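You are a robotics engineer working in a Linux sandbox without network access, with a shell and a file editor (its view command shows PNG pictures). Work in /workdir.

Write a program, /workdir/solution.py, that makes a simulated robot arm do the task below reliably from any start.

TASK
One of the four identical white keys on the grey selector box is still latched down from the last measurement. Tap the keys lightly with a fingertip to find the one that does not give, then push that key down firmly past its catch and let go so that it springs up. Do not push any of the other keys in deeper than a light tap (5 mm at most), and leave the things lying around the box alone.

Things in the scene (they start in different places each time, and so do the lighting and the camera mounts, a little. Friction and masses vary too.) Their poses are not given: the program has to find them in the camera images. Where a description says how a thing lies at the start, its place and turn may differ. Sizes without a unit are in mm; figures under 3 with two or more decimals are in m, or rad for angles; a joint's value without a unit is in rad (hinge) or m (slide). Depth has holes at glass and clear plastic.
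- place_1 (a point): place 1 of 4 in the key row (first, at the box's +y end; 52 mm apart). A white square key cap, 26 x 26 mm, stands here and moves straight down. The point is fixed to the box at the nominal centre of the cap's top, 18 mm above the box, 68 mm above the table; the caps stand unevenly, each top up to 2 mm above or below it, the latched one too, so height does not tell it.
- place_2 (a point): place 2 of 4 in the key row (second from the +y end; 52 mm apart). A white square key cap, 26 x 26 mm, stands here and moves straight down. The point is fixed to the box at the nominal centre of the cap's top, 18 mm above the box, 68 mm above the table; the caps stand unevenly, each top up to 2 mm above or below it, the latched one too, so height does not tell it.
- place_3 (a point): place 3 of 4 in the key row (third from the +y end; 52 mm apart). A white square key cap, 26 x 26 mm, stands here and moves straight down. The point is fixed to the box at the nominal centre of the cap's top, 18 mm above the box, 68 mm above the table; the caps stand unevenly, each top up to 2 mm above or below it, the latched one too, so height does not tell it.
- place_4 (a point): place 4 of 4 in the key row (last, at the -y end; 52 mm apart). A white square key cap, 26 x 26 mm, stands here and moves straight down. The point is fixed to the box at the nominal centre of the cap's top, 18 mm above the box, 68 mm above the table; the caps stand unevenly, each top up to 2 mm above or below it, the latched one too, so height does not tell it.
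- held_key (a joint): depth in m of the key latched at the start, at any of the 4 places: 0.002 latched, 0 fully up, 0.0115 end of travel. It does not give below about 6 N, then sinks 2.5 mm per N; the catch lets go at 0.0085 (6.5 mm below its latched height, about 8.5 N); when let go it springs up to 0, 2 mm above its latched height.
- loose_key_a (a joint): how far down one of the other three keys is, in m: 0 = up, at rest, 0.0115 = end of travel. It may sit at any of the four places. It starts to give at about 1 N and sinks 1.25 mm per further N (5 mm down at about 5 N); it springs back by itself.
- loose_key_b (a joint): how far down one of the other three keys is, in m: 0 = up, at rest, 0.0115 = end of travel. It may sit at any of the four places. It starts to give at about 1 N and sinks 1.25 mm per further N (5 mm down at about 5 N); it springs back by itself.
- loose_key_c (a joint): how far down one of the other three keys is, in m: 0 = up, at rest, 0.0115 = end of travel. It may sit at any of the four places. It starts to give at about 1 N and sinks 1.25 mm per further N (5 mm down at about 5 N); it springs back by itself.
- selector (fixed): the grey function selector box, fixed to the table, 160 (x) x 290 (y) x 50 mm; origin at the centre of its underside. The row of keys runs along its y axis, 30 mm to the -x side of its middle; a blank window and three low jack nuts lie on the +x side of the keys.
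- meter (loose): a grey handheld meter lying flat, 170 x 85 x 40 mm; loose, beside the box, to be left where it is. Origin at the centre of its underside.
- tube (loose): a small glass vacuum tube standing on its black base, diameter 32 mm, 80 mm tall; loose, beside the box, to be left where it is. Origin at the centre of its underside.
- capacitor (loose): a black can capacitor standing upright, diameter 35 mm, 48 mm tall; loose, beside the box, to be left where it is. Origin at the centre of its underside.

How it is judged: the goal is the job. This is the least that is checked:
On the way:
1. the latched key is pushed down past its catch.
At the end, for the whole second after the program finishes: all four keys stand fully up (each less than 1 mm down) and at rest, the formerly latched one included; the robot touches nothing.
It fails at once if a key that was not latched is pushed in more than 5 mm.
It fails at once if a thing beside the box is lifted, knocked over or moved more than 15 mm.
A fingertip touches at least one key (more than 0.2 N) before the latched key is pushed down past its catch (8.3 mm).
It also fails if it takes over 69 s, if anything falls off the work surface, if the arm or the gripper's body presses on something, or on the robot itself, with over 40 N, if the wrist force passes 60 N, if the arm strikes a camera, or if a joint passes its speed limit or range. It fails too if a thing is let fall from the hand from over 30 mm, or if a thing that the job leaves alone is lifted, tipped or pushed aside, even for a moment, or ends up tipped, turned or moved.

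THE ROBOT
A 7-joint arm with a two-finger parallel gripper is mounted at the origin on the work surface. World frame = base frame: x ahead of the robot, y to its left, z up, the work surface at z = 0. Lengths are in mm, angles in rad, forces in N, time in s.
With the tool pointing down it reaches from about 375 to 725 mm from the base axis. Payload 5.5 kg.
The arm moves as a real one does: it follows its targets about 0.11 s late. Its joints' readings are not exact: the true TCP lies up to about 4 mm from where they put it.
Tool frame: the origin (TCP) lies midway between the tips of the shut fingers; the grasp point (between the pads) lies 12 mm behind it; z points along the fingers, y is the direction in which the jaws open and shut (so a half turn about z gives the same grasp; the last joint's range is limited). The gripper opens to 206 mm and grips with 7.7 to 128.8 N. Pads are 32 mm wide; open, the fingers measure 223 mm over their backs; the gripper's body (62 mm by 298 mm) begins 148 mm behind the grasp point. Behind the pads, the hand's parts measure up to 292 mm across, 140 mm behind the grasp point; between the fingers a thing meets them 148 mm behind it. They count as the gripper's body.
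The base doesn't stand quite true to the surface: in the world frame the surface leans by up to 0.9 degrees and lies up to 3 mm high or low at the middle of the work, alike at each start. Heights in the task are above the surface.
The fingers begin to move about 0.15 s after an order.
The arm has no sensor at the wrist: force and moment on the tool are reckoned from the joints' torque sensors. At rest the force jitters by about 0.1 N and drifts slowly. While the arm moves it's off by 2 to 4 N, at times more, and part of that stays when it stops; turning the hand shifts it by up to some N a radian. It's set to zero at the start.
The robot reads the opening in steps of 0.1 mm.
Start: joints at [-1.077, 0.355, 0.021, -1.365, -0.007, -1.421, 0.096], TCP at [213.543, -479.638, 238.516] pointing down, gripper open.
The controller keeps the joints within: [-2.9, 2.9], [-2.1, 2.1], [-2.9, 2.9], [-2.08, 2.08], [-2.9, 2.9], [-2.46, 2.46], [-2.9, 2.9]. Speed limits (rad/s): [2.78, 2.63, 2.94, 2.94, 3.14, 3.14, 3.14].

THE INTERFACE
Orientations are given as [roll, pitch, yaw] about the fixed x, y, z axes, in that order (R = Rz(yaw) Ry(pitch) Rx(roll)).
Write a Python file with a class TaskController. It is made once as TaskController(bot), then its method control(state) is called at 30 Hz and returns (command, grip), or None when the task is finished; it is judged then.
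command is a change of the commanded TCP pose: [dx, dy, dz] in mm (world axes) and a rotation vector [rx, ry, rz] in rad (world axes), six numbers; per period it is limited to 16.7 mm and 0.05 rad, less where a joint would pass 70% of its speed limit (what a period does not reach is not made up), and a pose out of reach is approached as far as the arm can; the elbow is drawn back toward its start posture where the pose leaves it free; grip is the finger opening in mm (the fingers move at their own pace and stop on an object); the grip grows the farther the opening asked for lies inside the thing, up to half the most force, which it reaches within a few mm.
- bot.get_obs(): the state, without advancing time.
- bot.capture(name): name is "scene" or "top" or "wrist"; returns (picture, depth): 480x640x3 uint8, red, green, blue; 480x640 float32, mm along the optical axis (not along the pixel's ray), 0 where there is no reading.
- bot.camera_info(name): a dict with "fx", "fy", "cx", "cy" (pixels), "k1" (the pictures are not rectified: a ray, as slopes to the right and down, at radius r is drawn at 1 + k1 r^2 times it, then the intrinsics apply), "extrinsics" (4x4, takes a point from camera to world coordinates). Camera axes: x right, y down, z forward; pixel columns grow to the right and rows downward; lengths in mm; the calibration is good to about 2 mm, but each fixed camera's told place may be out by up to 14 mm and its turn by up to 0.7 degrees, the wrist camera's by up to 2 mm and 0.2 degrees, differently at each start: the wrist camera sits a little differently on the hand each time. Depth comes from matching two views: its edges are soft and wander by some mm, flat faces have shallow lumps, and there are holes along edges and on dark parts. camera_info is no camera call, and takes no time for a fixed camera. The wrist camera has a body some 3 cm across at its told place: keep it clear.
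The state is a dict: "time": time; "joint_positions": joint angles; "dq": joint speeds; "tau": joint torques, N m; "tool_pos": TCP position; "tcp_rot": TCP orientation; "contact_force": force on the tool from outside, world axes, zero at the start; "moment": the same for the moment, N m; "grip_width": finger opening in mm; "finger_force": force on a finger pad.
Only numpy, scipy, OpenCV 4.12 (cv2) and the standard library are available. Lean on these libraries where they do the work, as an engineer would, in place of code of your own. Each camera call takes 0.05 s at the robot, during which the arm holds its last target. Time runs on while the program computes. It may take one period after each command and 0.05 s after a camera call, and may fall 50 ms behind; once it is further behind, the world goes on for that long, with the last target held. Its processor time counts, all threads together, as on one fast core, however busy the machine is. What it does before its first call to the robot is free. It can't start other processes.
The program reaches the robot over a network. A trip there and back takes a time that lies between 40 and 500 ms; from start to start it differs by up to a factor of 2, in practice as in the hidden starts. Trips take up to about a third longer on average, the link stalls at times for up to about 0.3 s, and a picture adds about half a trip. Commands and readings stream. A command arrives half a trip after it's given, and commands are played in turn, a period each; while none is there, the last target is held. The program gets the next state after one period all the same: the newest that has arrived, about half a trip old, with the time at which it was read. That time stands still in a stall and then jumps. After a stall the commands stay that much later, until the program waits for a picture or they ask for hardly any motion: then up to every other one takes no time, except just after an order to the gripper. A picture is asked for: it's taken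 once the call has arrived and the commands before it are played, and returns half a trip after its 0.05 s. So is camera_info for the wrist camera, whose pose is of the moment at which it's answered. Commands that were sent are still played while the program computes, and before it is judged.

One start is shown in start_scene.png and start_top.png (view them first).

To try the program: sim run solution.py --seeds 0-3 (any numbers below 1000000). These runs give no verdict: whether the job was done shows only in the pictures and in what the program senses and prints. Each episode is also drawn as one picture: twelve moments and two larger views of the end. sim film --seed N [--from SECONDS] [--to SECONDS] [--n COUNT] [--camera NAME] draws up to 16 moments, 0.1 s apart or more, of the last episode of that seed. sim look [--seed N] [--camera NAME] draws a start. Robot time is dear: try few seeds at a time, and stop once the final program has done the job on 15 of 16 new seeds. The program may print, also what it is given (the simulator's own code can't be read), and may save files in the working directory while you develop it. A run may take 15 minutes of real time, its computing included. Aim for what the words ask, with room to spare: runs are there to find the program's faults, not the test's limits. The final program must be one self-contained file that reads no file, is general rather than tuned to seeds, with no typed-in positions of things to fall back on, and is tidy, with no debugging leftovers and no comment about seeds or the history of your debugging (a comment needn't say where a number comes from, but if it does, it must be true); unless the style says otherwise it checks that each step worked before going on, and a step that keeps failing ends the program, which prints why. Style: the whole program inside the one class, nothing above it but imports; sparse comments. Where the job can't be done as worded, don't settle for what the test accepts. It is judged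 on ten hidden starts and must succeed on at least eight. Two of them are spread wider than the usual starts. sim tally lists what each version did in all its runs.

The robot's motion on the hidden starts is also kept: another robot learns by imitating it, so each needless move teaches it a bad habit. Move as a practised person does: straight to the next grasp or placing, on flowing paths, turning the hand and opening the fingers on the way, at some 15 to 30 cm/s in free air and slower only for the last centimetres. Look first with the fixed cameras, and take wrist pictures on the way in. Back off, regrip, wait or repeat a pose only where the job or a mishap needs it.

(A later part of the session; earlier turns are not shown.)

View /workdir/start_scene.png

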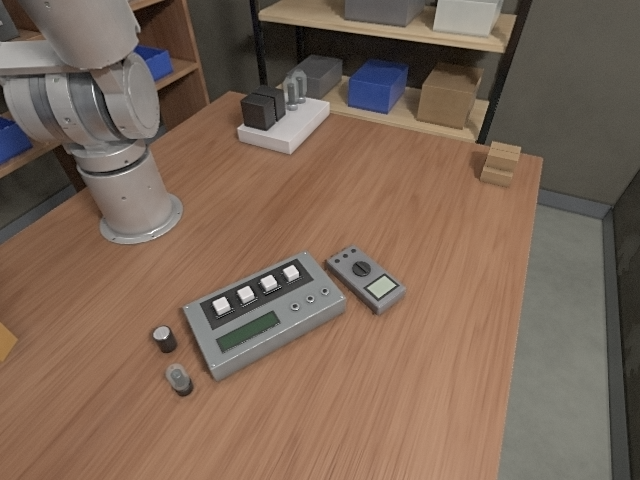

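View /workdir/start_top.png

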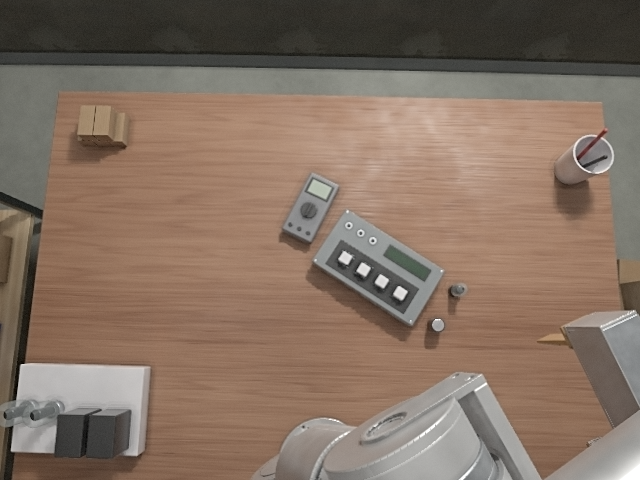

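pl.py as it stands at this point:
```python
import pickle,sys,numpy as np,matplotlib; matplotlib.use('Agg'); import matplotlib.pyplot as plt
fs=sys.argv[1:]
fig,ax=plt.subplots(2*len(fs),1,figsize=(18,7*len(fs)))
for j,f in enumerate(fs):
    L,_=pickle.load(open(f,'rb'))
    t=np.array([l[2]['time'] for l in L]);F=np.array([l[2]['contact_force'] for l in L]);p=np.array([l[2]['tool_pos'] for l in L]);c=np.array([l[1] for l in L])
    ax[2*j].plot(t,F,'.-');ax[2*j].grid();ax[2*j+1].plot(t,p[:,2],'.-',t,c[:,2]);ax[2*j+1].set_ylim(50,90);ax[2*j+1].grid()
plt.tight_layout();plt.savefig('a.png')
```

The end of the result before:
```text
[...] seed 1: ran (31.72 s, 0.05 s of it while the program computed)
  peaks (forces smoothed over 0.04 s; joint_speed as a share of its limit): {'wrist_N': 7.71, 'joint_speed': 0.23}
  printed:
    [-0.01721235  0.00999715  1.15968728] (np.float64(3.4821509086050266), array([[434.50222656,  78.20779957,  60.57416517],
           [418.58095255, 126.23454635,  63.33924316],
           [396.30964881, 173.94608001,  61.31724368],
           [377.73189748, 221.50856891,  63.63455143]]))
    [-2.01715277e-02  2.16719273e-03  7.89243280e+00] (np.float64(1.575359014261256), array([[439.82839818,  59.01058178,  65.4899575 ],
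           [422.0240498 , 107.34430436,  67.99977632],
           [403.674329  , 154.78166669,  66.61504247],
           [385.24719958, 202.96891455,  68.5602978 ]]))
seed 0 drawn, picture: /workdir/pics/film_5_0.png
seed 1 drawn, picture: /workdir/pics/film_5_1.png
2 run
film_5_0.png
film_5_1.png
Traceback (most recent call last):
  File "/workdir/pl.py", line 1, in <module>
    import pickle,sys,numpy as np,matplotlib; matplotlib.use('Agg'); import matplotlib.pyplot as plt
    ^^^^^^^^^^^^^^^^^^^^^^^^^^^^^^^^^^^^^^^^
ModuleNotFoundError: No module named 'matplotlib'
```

```bash
cd /workdir; cat > pl.py <<'E'
import pickle,sys,numpy as np,cv2
def plot(series,xr,yr,W=1800,H=380,dx=1,dy=1):
    im=np.full((H,W,3),255,np.uint8)
    X=lambda x:((np.asarray(x)-xr[0])/(xr[1]-xr[0])*W).astype(int); Y=lambda y:np.clip(H-(np.asarray(y)-yr[0])/(yr[1]-yr[0])*H,-1000,2000).astype(int)
    for x in np.arange(np.ceil(xr[0]),xr[1],dx): cv2.line(im,(int(X(x)),0),(int(X(x)),H),(225,)*3); cv2.putText(im,'%g'%x,(int(X(x)),H-3),0,.4,(0,0,0))
    for y in np.arange(np.ceil(yr[0]),yr[1],dy): cv2.line(im,(0,int(Y(y))),(W,int(Y(y))),(225,)*3); cv2.putText(im,'%g'%y,(0,int(Y(y))),0,.4,(0,0,0))
    for x,y,c in series: cv2.polylines(im,[np.c_[X(x),Y(y)].astype(np.int32)],False,c,1,cv2.LINE_AA)
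    return im
if __name__=='__main__':
  out=[]
  for f in sys.argv[1:]:
    L=pickle.load(open(f,'rb'))[0]
    t=np.array([l[2]['time'] for l in L]);F=np.array([l[2]['contact_force'] for l in L]);p=np.array([l[2]['tool_pos'] for l in L]);c=np.array([l[1] for l in L])
    out.append(plot([(t,F[:,0],(180,180,255)),(t,F[:,1],(150,220,150)),(t,F[:,2],(255,0,0))],(0,t[-1]),(-6,13)))
    out.append(plot([(t,p[:,2],(255,0,0)),(t,c[:,2],(0,0,255))],(0,t[-1]),(52,84),dy=2))
  cv2.imwrite('a.png',np.vstack(out))
E
python3 pl.py d/e0.pkl d/e1.pkl
python3 -c "
import pickle,cv2,numpy as np
P=pickle.load(open('d/e0.pkl','rb'))[1]
im=[p[1][...,::-1] for p in P[1:7]]
cv2.imwrite('b.png',np.vstack([np.hstack(im[:3]),np.hstack(im[3:])]))"
```

View /workdir/a.png

View /workdir/b.png

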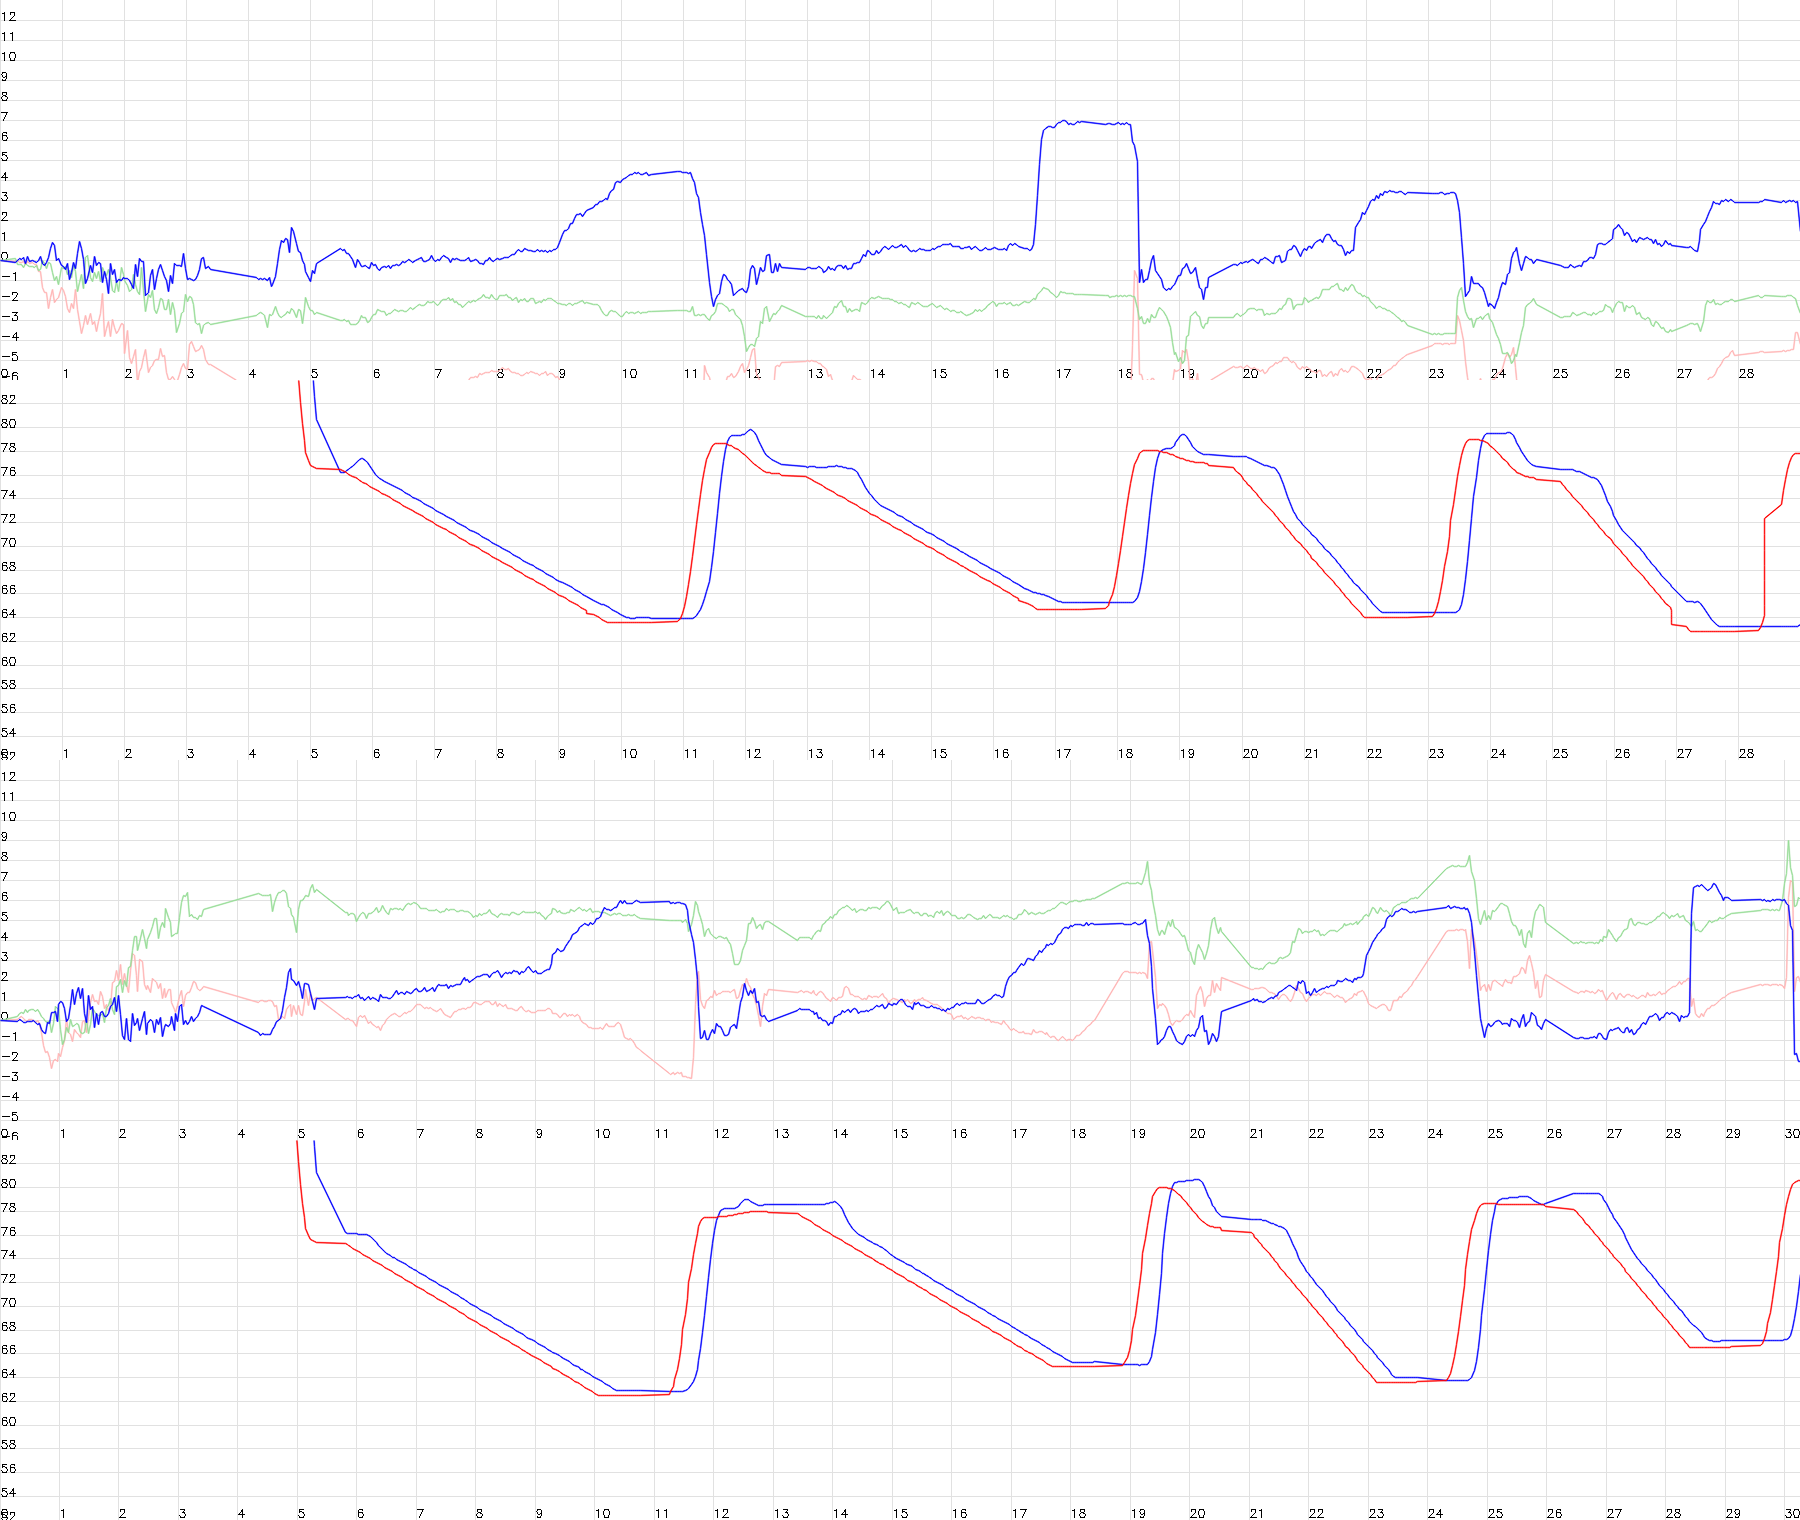

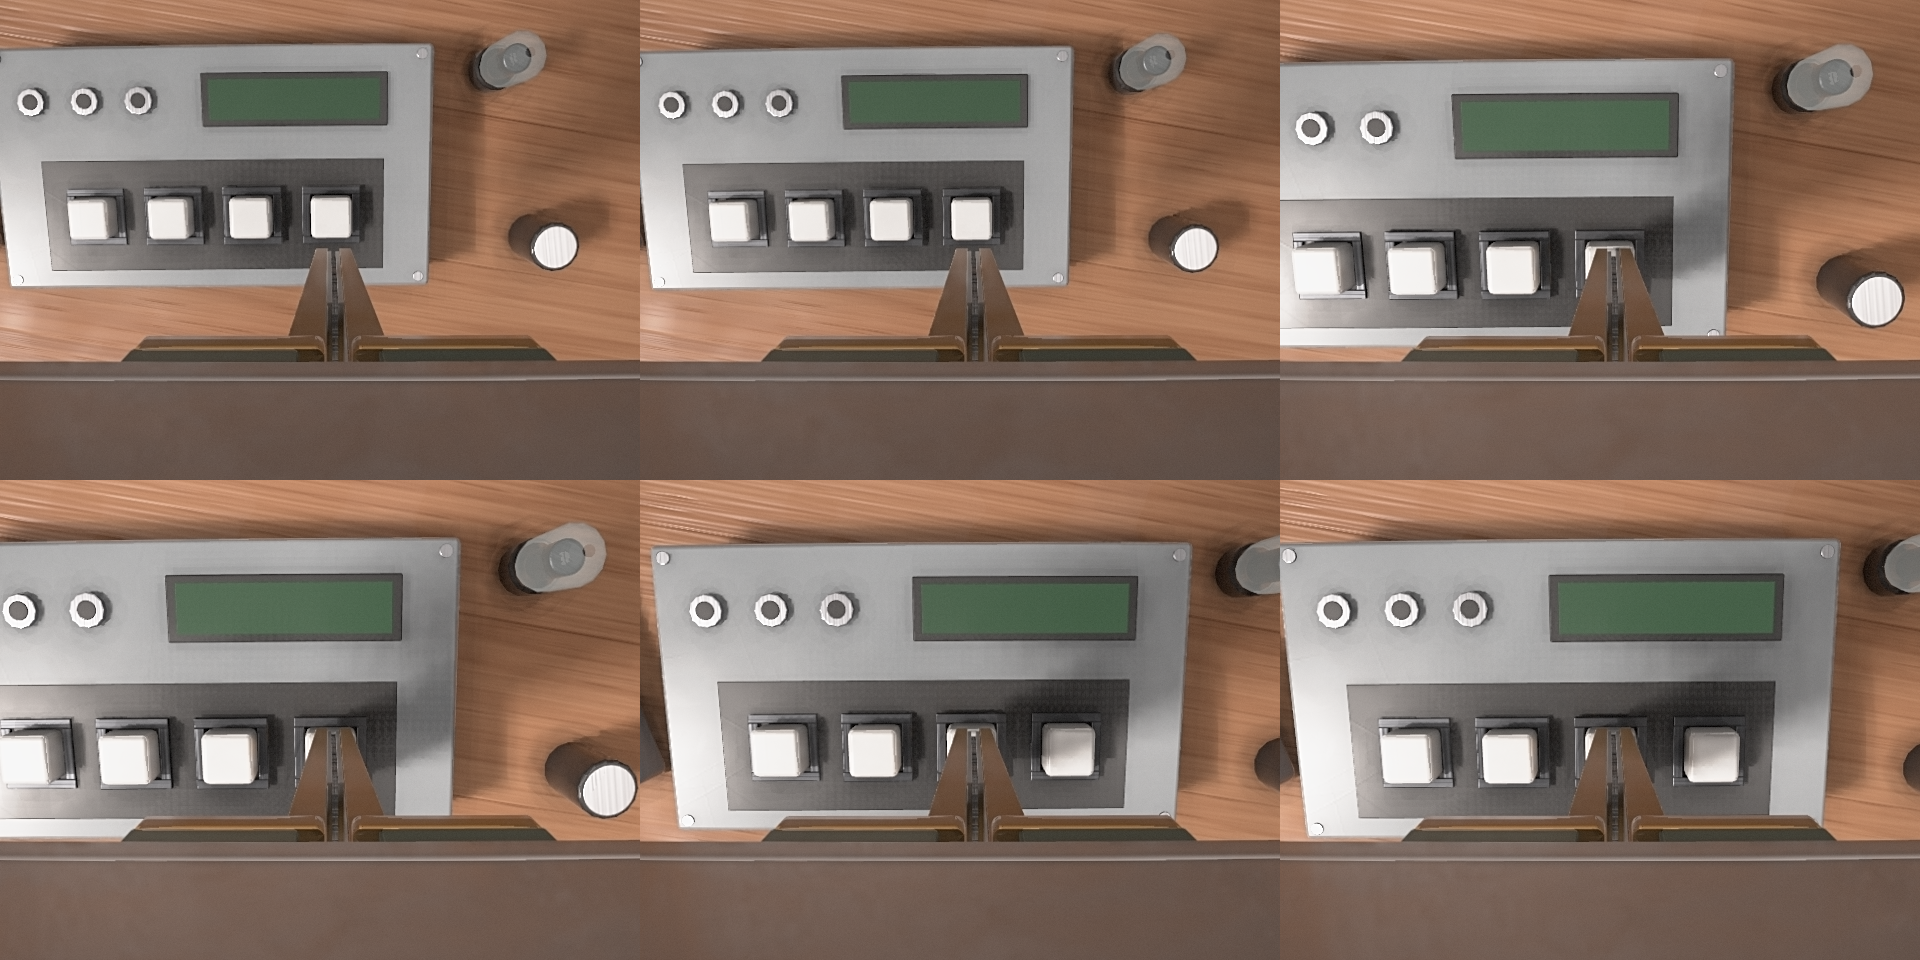

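```bash
cd /workdir; cat > an.py <<'E'
import pickle,numpy as np,cv2
from pl import plot
from scipy.spatial.transform import Rotation as R
np.set_printoptions(precision=2,suppress=True,linewidth=150)
def cloud(d,c):
    v,u=np.mgrid[:480,:640]
    x=(u-c['cx'])/c['fx'];y=(v-c['cy'])/c['fy'];k=1-c['k1']*(x*x+y*y)
    E=c['extrinsics']
    P=np.dstack([x*k*d,y*k*d,d])@E[:3,:3].T+E[:3,3]; P[d==0]=np.nan
    return P
out=[];zs=[]
for f in ['d/e0.pkl','d/e1.pkl']:
    L,pics=pickle.load(open(f,'rb'))
    ser=[];K=[]
    for k,col in enumerate([(255,0,0),(0,160,0),(0,0,255),(0,0,0)]):
        S=[l for l in L if l[0] in('d%d'%k,'h%d'%k)]
        z=np.array([l[2]['tool_pos'][2] for l in S]);F=np.array([l[2]['contact_force'][2] for l in S]); K.append(S[0][1]-[0,0,10])
        ser.append((K[-1][2]-z,F,col))
        print(k,K[-1],'end',S[-1][2]['tool_pos']-S[-1][1], S[-1][2]['grip_width'],S[-1][2]['finger_force'])
    out.append(plot(ser,(-11,4),(-2,8),H=500))
    for n,im,d,c,st,tag in pics[1:]:
        P=cloud(d,c)
        r=[]
        for k in K:
            m=(np.linalg.norm(P[...,:2]-k[:2],axis=-1)<8)&(abs(P[...,2]-k[2])<6)
            r.append(np.median(P[m][:,2])-k[2] if m.sum()>50 else np.nan)
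        Rt=R.from_euler('xyz',st['tcp_rot']).as_matrix()
        print(tag,np.array(r),Rt.T@(c['extrinsics'][:3,3]-st['tool_pos']))
    P=cloud(pics[1][2],pics[1][3]); z=cv2.applyColorMap(np.clip(np.nan_to_num(P[...,2]-42)*8,0,255).astype(np.uint8),cv2.COLORMAP_JET); zs.append(cv2.resize(z,(900,675)))
cv2.imwrite('a.png',np.vstack(out+[np.hstack(zs)]))
E
python3 an.py
```

View /workdir/a.png

```text
0 [551.94 -62.79  66.57] end [ 0.15 -0.39  0.39] 0.428 1.6160333269717775
1 [543.37 -11.67  65.99] end [ 0.07 -0.4   0.58] 0.428 3.157913238974288
2 [535.08  38.55  66.81] end [ 0.12 -0.54  0.4 ] 0.428 1.3490629085481487
3 [526.05  89.72  65.62] end [ 0.31 -0.31  0.41] 0.428 1.159743490316032
go [0.48 0.55 0.67 0.57] [  68.52    0.26 -256.41]
go [-0.28 -0.24 -0.09 -0.1 ] [  68.52    0.24 -256.41]
a0 [  nan -0.35 -0.21 -0.1 ] [  68.52    0.25 -256.41]
h0 [ nan 0.13 0.28 0.4 ] [  68.52    0.24 -256.41]
a1 [-0.27   nan -0.07 -0.11] [  68.52    0.23 -256.41]
h1 [-0.35   nan -0.11 -0.11] [  68.51    0.25 -256.41]
a2 [-0.67 -0.63   nan -0.47] [  68.52    0.24 -256.42]
h2 [-0.58 -0.61   nan -0.42] [  68.52    0.25 -256.42]
a3 [-0.97 -0.87 -0.87   nan] [  68.52    0.24 -256.41]
h3 [-0.81 -0.77 -0.77   nan] [  68.52    0.25 -256.41]
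0 [439.83  59.01  65.39] end [ 0.16 -0.38  0.39] 0.428 1.710617899079807
1 [422.02 107.34  67.9 ] end [ 0.07 -0.41  0.4 ] 0.428 1.6866893976475694
2 [403.67 154.78  66.42] end [ 0.07 -0.42  0.39] 0.428 1.5728483804014104
3 [385.25 202.97  68.36] end [ 0.09 -0.41  0.53] 0.428 3.041933032509405
go [0.35 0.45 0.55 0.65] [  68.52    0.24 -256.41]
go [0.2  0.32 0.35 0.49] [  68.52    0.24 -256.41]
a0 [ nan 0.99 0.88 0.94] [  68.52    0.24 -256.41]
h0 [ nan 0.66 0.62 0.8 ] [  68.52    0.25 -256.41]
a1 [0.46  nan 0.42 0.49] [  68.52    0.24 -256.4 ]
h1 [0.12  nan 0.19 0.32] [  68.52    0.25 -256.41]
a2 [0.19 0.31  nan 0.25] [  68.52    0.24 -256.41]
h2 [0.02 0.05  nan 0.06] [  68.52    0.24 -256.41]
a3 [0.28 0.32 0.2   nan] [  68.52    0.24 -256.41]
h3 [0.18 0.13 0.13  nan] [  68.52    0.24 -256.41]
```

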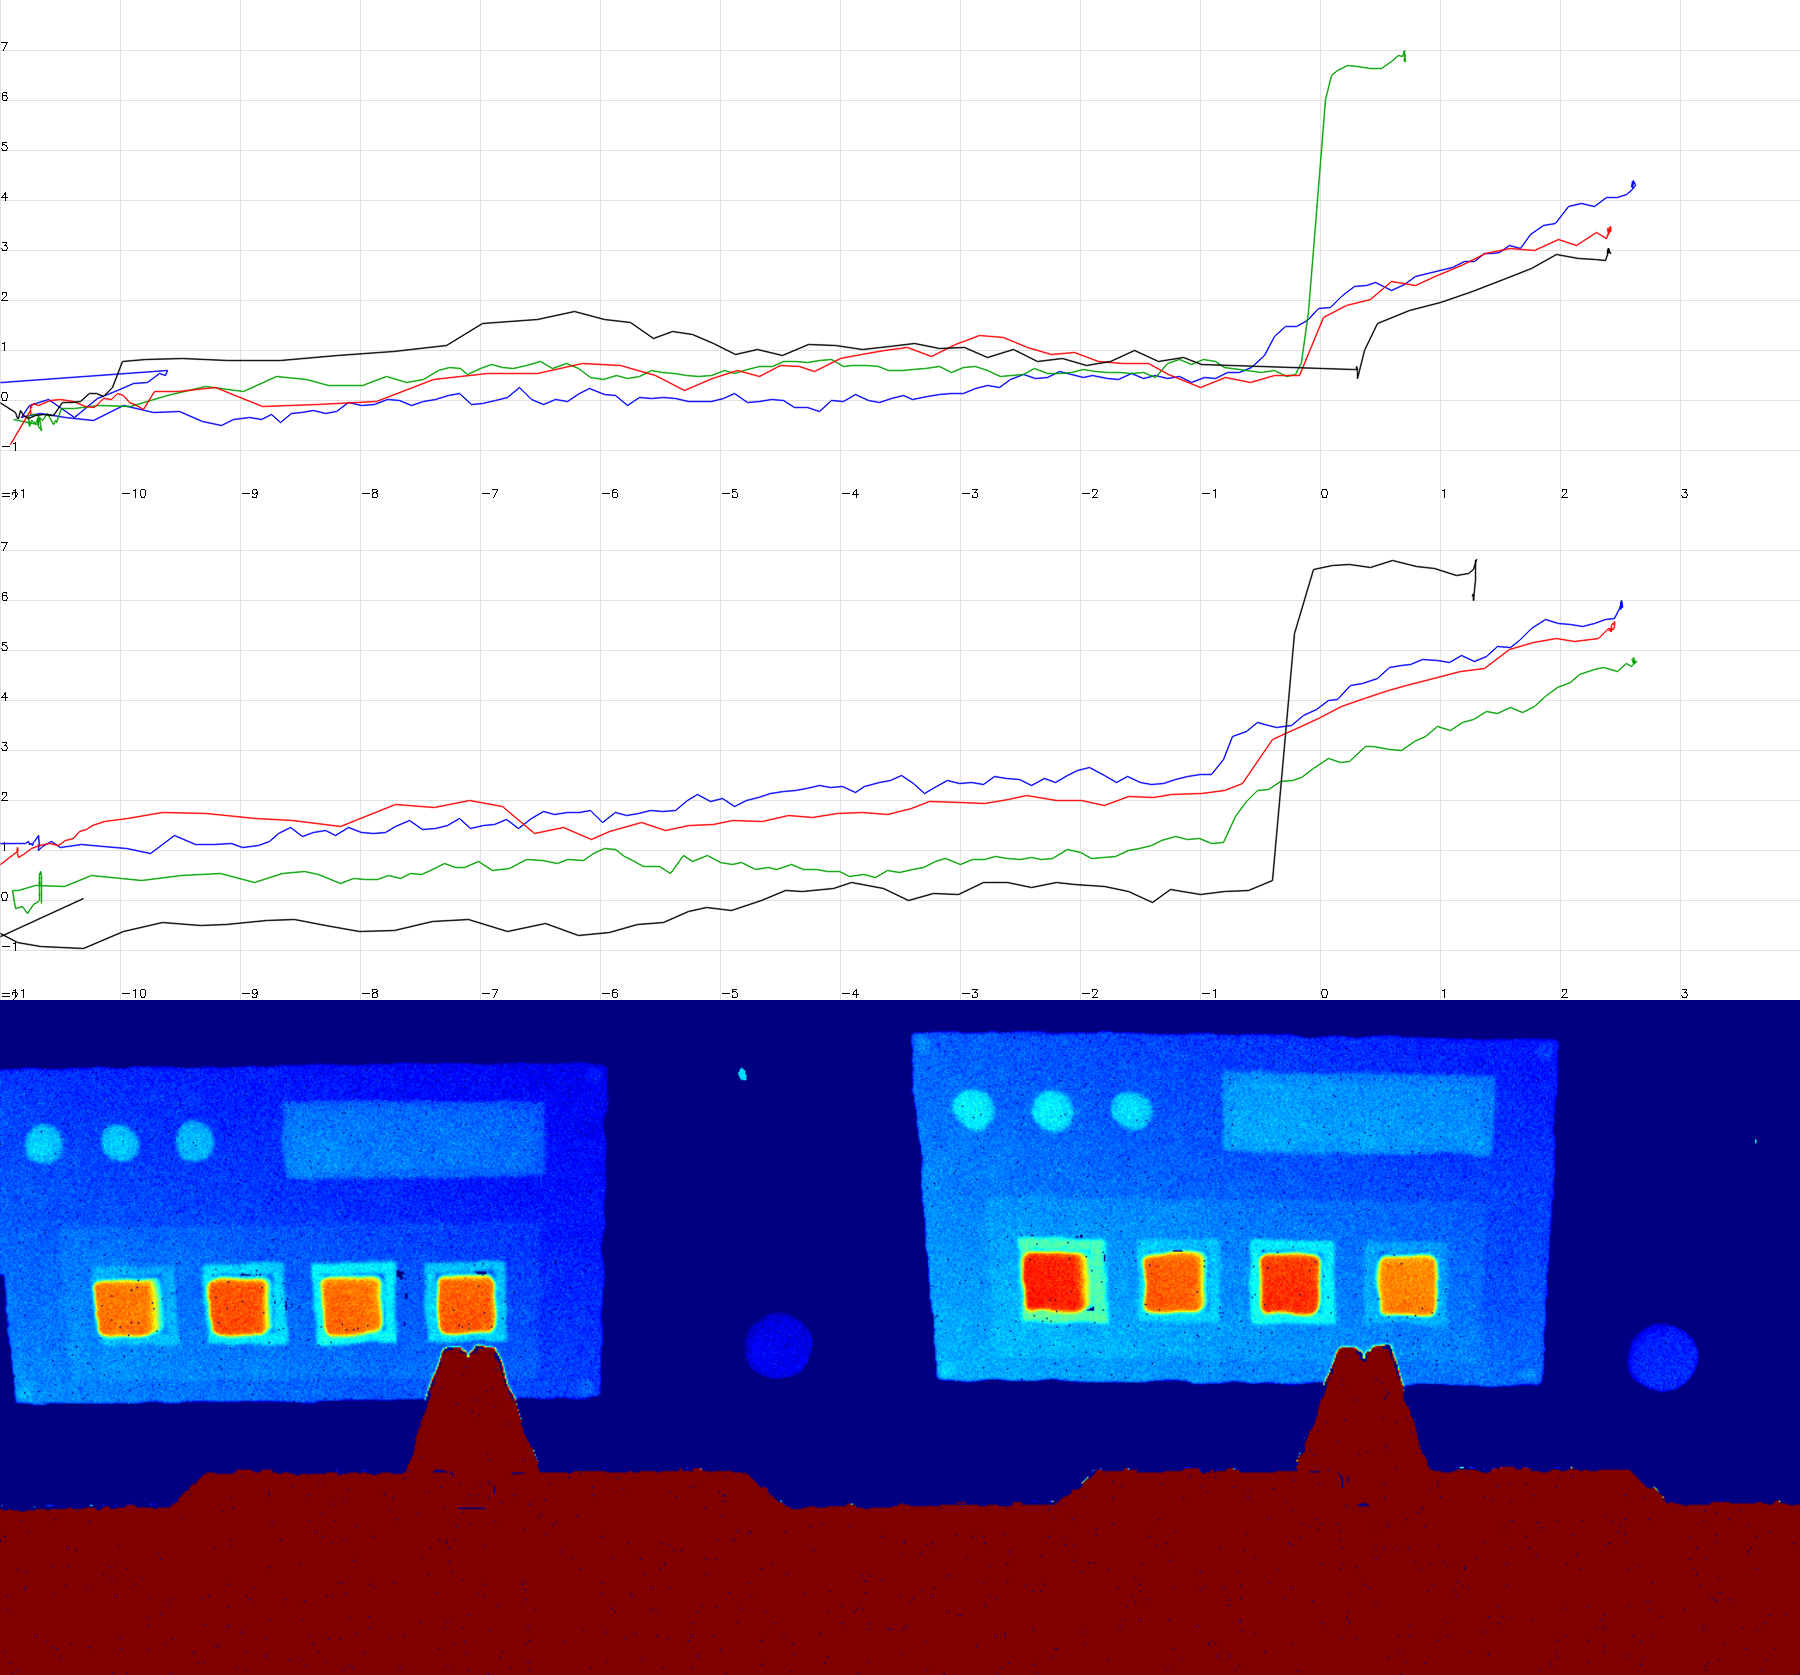

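```bash
cd /workdir; cat > an2.py <<'E'
import pickle,numpy as np,cv2
from pl import plot
out=[]
for f in ['d/e0.pkl','d/e1.pkl']:
    L,pics=pickle.load(open(f,'rb'))
    t=np.array([l[2]['time'] for l in L]);F=np.array([l[2]['contact_force'] for l in L]);ff=np.array([l[2]['finger_force'] for l in L]);g=np.array([l[2]['grip_width'] for l in L])
    out.append(plot([(t,F[:,2],(255,0,0)),(t,2*ff,(0,0,255)),(t,g/20,(0,160,0))],(0,t[-1]),(-3,11),H=500))
    print(np.round(ff[150:300],2))
cv2.imwrite('a.png',np.vstack(out))
E
python3 an2.py
```

View /workdir/a.png

```text
[0.   0.   0.   0.   0.   0.   0.   0.   0.   0.   0.   0.   0.   0.
 0.   0.   0.   0.   0.   0.   0.   0.   0.   0.   0.   0.   0.   0.
 0.   0.   0.   0.   0.   0.   0.   0.   0.   0.   0.   0.   0.   0.
 0.   0.   0.   0.   0.   0.   0.   0.   0.   0.   0.   0.   0.   0.
 0.   0.   0.   0.   0.   0.   0.   0.   0.   0.   0.   0.   0.   0.
 0.   0.   0.   0.   0.   0.   0.   0.   0.   0.   0.   0.   0.19 0.43
 0.47 0.5  0.54 0.58 0.62 0.66 0.7  0.74 0.77 0.82 0.86 0.9  0.9  0.9
 1.02 1.05 1.09 1.12 1.14 1.17 1.2  1.24 1.28 1.32 1.36 1.4  1.44 1.48
 1.52 1.56 1.59 1.6  1.61 1.61 1.61 1.61 1.61 1.61 1.61 1.61 1.61 1.62
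 1.62 1.64 1.64 1.64 1.64 1.64 1.64 1.64 1.63 1.6  1.54 1.45 1.32 1.16
 0.92 0.66 0.27 0.   0.   0.   0.   0.   0.   0.  ]
[0.   0.   0.   0.   0.   0.   0.   0.   0.   0.   0.   0.   0.   0.
 0.   0.   0.   0.   0.   0.   0.   0.   0.   0.   0.   0.   0.   0.
 0.   0.   0.   0.   0.   0.   0.   0.   0.   0.   0.   0.   0.   0.
 0.   0.   0.   0.   0.   0.   0.   0.   0.   0.   0.   0.   0.   0.
 0.   0.   0.   0.   0.   0.   0.   0.   0.   0.   0.   0.   0.   0.
 0.   0.   0.   0.   0.   0.   0.   0.   0.   0.   0.22 0.43 0.47 0.51
 0.55 0.57 0.62 0.66 0.7  0.74 0.77 0.81 0.85 0.9  0.94 0.98 1.01 1.05
 1.1  1.14 1.18 1.22 1.26 1.3  1.34 1.37 1.41 1.46 1.5  1.53 1.57 1.61
 1.65 1.68 1.69 1.7  1.7  1.7  1.7  1.7  1.7  1.7  1.7  1.71 1.71 1.71
 1.74 1.74 1.74 1.74 1.74 1.74 1.74 1.74 1.72 1.68 1.63 1.52 1.38 1.17
 0.93 0.61 0.   0.   0.   0.   0.   0.   0.   0.  ]
```

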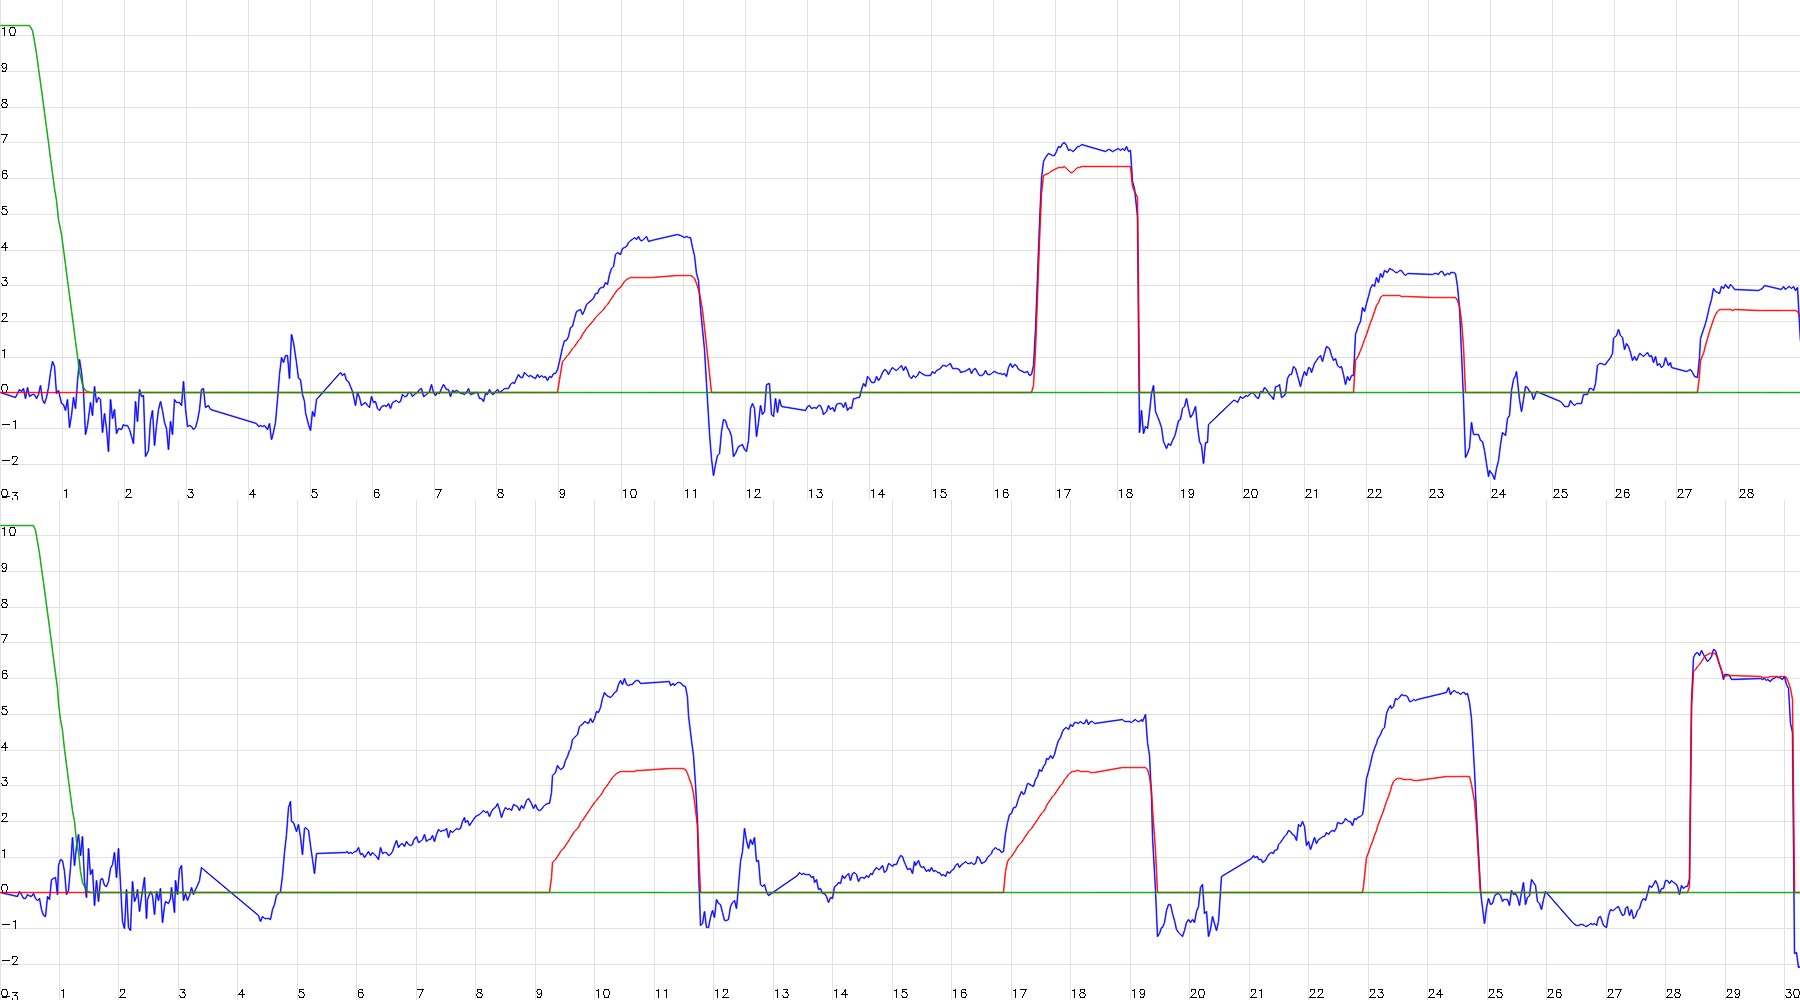

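```bash
cd /workdir; cat > solution.py <<'E'
import itertools

import cv2
import numpy as np
from scipy.interpolate import BPoly
from scipy.spatial.transform import Rotation, Slerp


class TaskController:
    """Taps the keys in turn with the shut fingers and releases the latched one."""

    DT = 1 / 30
    UP = np.array([0.0, 0.0, 1.0])
    PITCH = 52.0
    MIN_REACH = 385.0
    CRUISE_SPEED = 280.0
    TAP_SPEED = 12.0
    CREEP_SPEED = 1.0
    VIEW_HEIGHT = 100.0
    VIEW_SETBACK = 30.0   # keeps the fingers from hiding the cap below them
    CAMERA_DOUBT = 2.5    # height doubt of a cap before any has been touched
    TOUCH_DOUBT = 0.5
    TAP_DEPTH = 2.2
    LEAD = 1.8            # how far a tap's target may run ahead of the newest reading
    PUSH_DEPTH = 8.3      # between the catch (6.5) and the end of travel (9.5)
    SAG = 0.4             # the arm stops this much short of a downward target
    TOUCH_LOAD = 0.3
    LATCHED_LOAD = 5.2
    END_STOP_LOAD = 14.0

    def __init__(self, bot):
        self.bot = bot
        self.steps = self.run()
        self.state = None
        self.pos = None
        self.rot = None
        self.height_error = 0.0
        self.doubt = self.CAMERA_DOUBT

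    def control(self, state):
        self.state = state
        command = next(self.steps, None)
        return None if command is None else (command, 0.0)

    # The job

    def run(self):
        self.pos = np.array(self.state["tool_pos"], float)
        self.rot = Rotation.from_euler("xyz", self.state["tcp_rot"])
        try:
            yield from self.release_latched_key()
        except RuntimeError as error:
            print("Stopped:", error)
            yield from self.sweep([self.pos] * 3 + [self.pos + 40 * self.UP] * 3, 0.6)

    def release_latched_key(self):
        caps = self.find_caps("top")
        if caps is None:
            caps = self.find_caps("scene")
        if caps is None:
            raise RuntimeError("the fixed cameras show no row of four keys")
        yield from self.travel(self.view_point(caps[0], caps), self.hand_rotation(caps))
        caps = yield from self.look()

        for index in [0, 1, 2, 3, 2, 1, 0, 3]:
            latched, top = yield from self.tap(caps[index])
            if latched:
                break
        else:
            raise RuntimeError("every key gives: none feels latched")

        for _ in range(3):
            yield from self.push(top)
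            yield from self.rise(self.view_point(caps[index], caps))
            after = yield from self.look()
            risen = np.array([min(after, key=lambda a: np.linalg.norm(a - c))[2] - c[2] for c in caps])
            risen -= np.median(np.delete(risen, index))
            if risen.min() < -1.0:
                raise RuntimeError("a key stays down after its tap")
            if risen[index] > 1.2:
                break
            latched, top = yield from self.tap(caps[index])
            if not latched:
                yield from self.rise(self.view_point(caps[index], caps))
                break
        else:
            raise RuntimeError("the latched key does not spring up")
        print(f"Released the key at place {4 - index}.")

    def tap(self, cap):
        """Presses a cap lightly; returns whether it is latched and the height of its top."""
        expected = cap[2] + self.height_error
        yield from self.hop(np.array([cap[0], cap[1], expected + self.doubt + 2.5]))
        # Down to this height no reading is needed to keep the tap light.
        blind_floor = expected + self.doubt - self.TAP_DEPTH
        free_z = touch_z = None
        free_force = 0.0
        last_time = self.state["time"]
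        for _ in range(int(5 / self.DT)):
            z, load, force = self.state["tool_pos"][2], self.load(), self.state["contact_force"][2]
            over_cap = np.linalg.norm(self.state["tool_pos"][:2] - cap[:2]) < self.PITCH / 2
            if over_cap and load < self.TOUCH_LOAD:
                free_z, free_force, touch_z = z, force, None
            elif over_cap and free_z is not None:
                touch_z = z if touch_z is None else touch_z
                latched = load > self.LATCHED_LOAD and force - free_force > 3.0
                if latched or touch_z - z > 0.6:
                    sunk = 2.5 * (load - 6.0) + 0.2 if latched else 1.25 * (load - 0.8)
                    top = min(max(z + sunk, touch_z), free_z)
                    self.height_error, self.doubt = top - cap[2], self.TOUCH_DOUBT
                    return latched, top
            if z < expected - self.doubt - 3.0 and over_cap:
                break
            room = self.pos[2] - min(blind_floor, z - self.LEAD)
            creep = self.CREEP_SPEED * self.DT if self.state["time"] > last_time else 0.0
            last_time = self.state["time"]
            yield self.step_to(self.pos - np.clip(room / 2, creep, self.TAP_SPEED * self.DT) * self.UP)
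        raise RuntimeError("the fingertips feel no key where the camera saw one")

    def push(self, top):
        bottom = top - self.PUSH_DEPTH
        goal = np.array([self.pos[0], self.pos[1], bottom - self.SAG])
        yield from self.sweep([self.pos] * 2 + [goal] * 3, 0.5)
        for _ in range(int(2 / self.DT)):
            if self.state["tool_pos"][2] < bottom + 0.6 or self.load() > self.END_STOP_LOAD:
                return
            yield np.zeros(6)
        raise RuntimeError("the latched key does not go down to its catch")

    def load(self):
        # The two shut pads share the load on the tip.
        return 2 * self.state["finger_force"]

    # Seeing

    def look(self):
        for attempt in range(3):
            if attempt:
                yield from self.sweep([self.pos] * 3 + [self.pos + 40 * self.UP] * 3, 0.5)
            for _ in range(4):
                yield np.zeros(6)
            caps = self.find_caps("wrist")
            if caps is not None:
                # Takes up any motion lost to the arm's limits on the way here.
                reached = np.array(self.bot.get_obs()["tool_pos"], float)
                if np.linalg.norm(reached - self.pos) > 4.0:
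                    self.pos = reached
                return caps
        raise RuntimeError("the wrist camera shows no row of four keys")

    def find_caps(self, camera):
        """Centres of the four cap tops from the -y end on, or None."""
        _, depth = self.bot.capture(camera)
        points = self.point_cloud(depth, self.bot.camera_info(camera), 2 if camera == "wrist" else 1)
        height = self.height_above_table(points)
        if height is None:
            return None
        mask = ((height > 61) & (height < 80)).astype(np.uint8)
        mask = cv2.morphologyEx(mask, cv2.MORPH_OPEN, np.ones((2, 2), np.uint8), anchor=(0, 0)) & mask
        count, labels, stats, _ = cv2.connectedComponentsWithStats(mask)
        tops = []
        for label in range(1, count):
            x, y, w, h, area = stats[label]
            if area < 20:
                continue
            blob = points[y:y + h, x:x + w][labels[y:y + h, x:x + w] == label]
            blob = blob[blob[:, 2] > np.median(blob[:, 2]) - 3]
            sides = cv2.minAreaRect(blob[:, :2].astype(np.float32))[1]
            if min(sides) > 10 and max(sides) < 40:
                centre = blob[:, :2].mean(0)
                inner = np.argsort(np.linalg.norm(blob[:, :2] - centre, axis=1))[:len(blob) // 2]
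                tops.append([*centre, np.median(blob[inner, 2])])
        return self.fit_row(np.array(tops))

    def fit_row(self, tops):
        offsets = self.PITCH * (np.arange(4)[:, None] - 1.5)
        best, best_error = None, 7.0
        for a, b in itertools.combinations(tops, 2):
            span = np.linalg.norm(b - a)
            if abs(span - 3 * self.PITCH) > 12:
                continue
            ideal = (a + b) / 2 + offsets * (b - a) / span
            row = tops[np.linalg.norm(tops - ideal[:, None], axis=2).argmin(1)]
            error = np.linalg.norm((row - ideal)[:, :2], axis=1).max()
            if error < best_error:
                best, best_error = row, error
        if best is None:
            return None
        return best if best[0, 1] < best[3, 1] else best[::-1]

    @staticmethod
    def point_cloud(depth, info, stride):
        depth = np.where(depth > 0, depth, np.nan)[::stride, ::stride, None]
        matrix = np.array([[info["fx"], 0, info["cx"]], [0, info["fy"], info["cy"]], [0, 0, stride]]) / stride
        rays, _ = cv2.initInverseRectificationMap(
            matrix, np.array([info["k1"], 0, 0, 0]), None, np.eye(3), depth.shape[1::-1], cv2.CV_32FC2)
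        pose = np.asarray(info["extrinsics"])
        return np.dstack([rays * depth, depth]) @ pose[:3, :3].T + pose[:3, 3]

    @staticmethod
    def height_above_table(points):
        sample = points[::4, ::4].reshape(-1, 3)
        sample = sample[(np.abs(sample[:, 2]) < 32) & (np.hypot(sample[:, 0], sample[:, 1]) < 850)]
        if len(sample) < 100:
            return None
        terms = np.c_[sample[:, :2], np.ones(len(sample))]
        inliers = np.ones(len(sample), bool)
        for _ in range(4):
            plane = np.linalg.lstsq(terms[inliers], sample[inliers, 2], rcond=None)[0]
            residual = np.abs(terms @ plane - sample[:, 2])
            inliers = residual <= 3 * np.median(residual)
        return points[..., 2] - points[..., :2] @ plane[:2] - plane[2]

    # Moving

    def across_row(self, caps):
        along = caps[3] - caps[0]
        across = np.cross(along, self.UP)
        return across / np.linalg.norm(across)

    def hand_rotation(self, caps):
        across = self.across_row(caps)
        return Rotation.from_euler("xyz", [np.pi, 0, np.arctan2(across[1], across[0])])

    def view_point(self, cap, caps):
        point = cap + self.VIEW_HEIGHT * self.UP - self.VIEW_SETBACK * self.across_row(caps)
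        point[:2] *= max(1.0, self.MIN_REACH / np.linalg.norm(point[:2]))
        return point

    def step_to(self, pos, rot=None):
        rot = self.rot if rot is None else rot
        command = np.r_[pos - self.pos, (rot * self.rot.inv()).as_rotvec()]
        self.pos, self.rot = pos, rot
        return command

    def sweep(self, control_points, duration):
        """Follows a Bezier curve in time."""
        curve = BPoly(np.array(control_points)[:, None], [0, 1])
        for point in curve(np.linspace(0, 1, round(duration / self.DT) + 1)[1:]):
            yield self.step_to(point)

    def hop(self, goal):
        """Arcs over to a point above a cap and arrives going straight down at tap speed."""
        duration = 0.5 + np.linalg.norm(goal - self.pos) / 280
        lift = 24 * self.UP
        start = self.pos + lift if self.pos[2] < goal[2] + 20 else self.pos
        arrival = goal + self.TAP_SPEED * duration / 5 * self.UP
        yield from self.sweep([self.pos, self.pos, start, goal + lift, arrival, goal], duration)

    def rise(self, goal):
        yield from self.sweep([self.pos] * 3 + [self.pos + 60 * self.UP] + [goal] * 3, 0.9)

    def travel(self, goal, rot):
        """Cruises to a pose, bowing away from the base only as far as the reach demands."""
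        middle = (self.pos + goal) / 2
        outward = np.r_[middle[:2], 0] / np.linalg.norm(middle[:2])
        grid = np.linspace(0, 1, 100)
        for bow in range(0, 400, 10):
            path = BPoly(np.array([self.pos, middle + bow * outward, goal])[:, None], [0, 1])(grid)
            if np.linalg.norm(path[:, :2], axis=1).min() > self.MIN_REACH - 1:
                break
        arc = np.r_[0, np.cumsum(np.linalg.norm(np.diff(path, axis=0), axis=1))]
        cruise = np.ones(int(np.ceil(arc[-1] / self.CRUISE_SPEED / self.DT)))
        progress = np.cumsum(np.convolve(cruise, np.hanning(18)[1:-1]))
        turn = Slerp([0, 1], Rotation.concatenate([self.rot, rot]))
        for share in progress / progress[-1]:
            point = np.array([np.interp(share * arc[-1], arc, axis) for axis in path.T])
            yield self.step_to(point, turn(share))
E
cat > off.py <<'E'
import pickle,numpy as np,time,glob
from solution import TaskController as T
np.set_printoptions(precision=1,suppress=True,linewidth=200)
class B:
    def capture(s,n): return s.a
    def camera_info(s,n): return s.c
b=B();t=T(b)
def go(n,im,d,c):
    b.a=(im,d);b.c=c;t0=time.process_time();r=t.find_caps(n);print(n,'%.3f'%(time.process_time()-t0),None if r is None else r.ravel())
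for i in range(3):
    o=pickle.load(open(f'd/p{i}.pkl','rb'))
    for n in ['top','scene']: go(n,*o[n][0],o[n][1])
for i in range(2):
    for p in pickle.load(open(f'd/e{i}.pkl','rb'))[1][:3]: go(*p[:4])
E
OPENBLAS_NUM_THREADS=1 python3 off.py
```

```text
top 0.080 [563.5 -58.6  71.1 558.7  -7.5  70.9 549.9  43.   70.  539.6  94.7  69.6]
scene 0.062 [552.8 -65.8  81.3 544.1 -14.4  81.7 537.1  36.3  81.1 527.4  85.4  81.5]
top 0.063 [ 522.1 -122.    76.2  520.8  -68.3   76.5  517.4  -19.    76.1  515.6   34.1   74.9]
scene 0.065 [ 505.4 -119.7   61.6  504.3  -66.9   62.8  501.1  -15.5   63.4  500.4   38.4   65.2]
top 0.065 [435.2  80.   62.8 417.8 127.   65.4 397.3 174.3  62.6 378.5 222.1  66.2]
scene 0.063 [447.5  57.7  62.8 429.2 105.   66.3 411.7 154.2  64.3 393.  201.8  67.3]
top 0.069 [563.5 -58.6  71.1 558.7  -7.5  70.9 549.9  43.   70.  539.6  94.7  69.6]
wrist 0.017 [552.3 -62.4  67.  543.5 -11.2  66.6 534.9  39.3  67.4 526.1  90.4  66.2]
wrist 0.016 [550.6 -62.6  66.3 541.8 -11.5  65.8 533.7  38.9  66.7 524.6  89.8  65.6]
top 0.065 [435.2  80.   62.8 417.8 127.   65.4 397.3 174.3  62.6 378.5 222.1  66.2]
wrist 0.017 [440.1  59.7  65.8 422.2 107.8  68.2 404.  155.2  67.  385.1 203.9  69. ]
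wrist 0.016 [438.6  59.   65.6 420.2 106.8  68.2 402.2 154.3  66.7 383.7 202.6  68.8]
```

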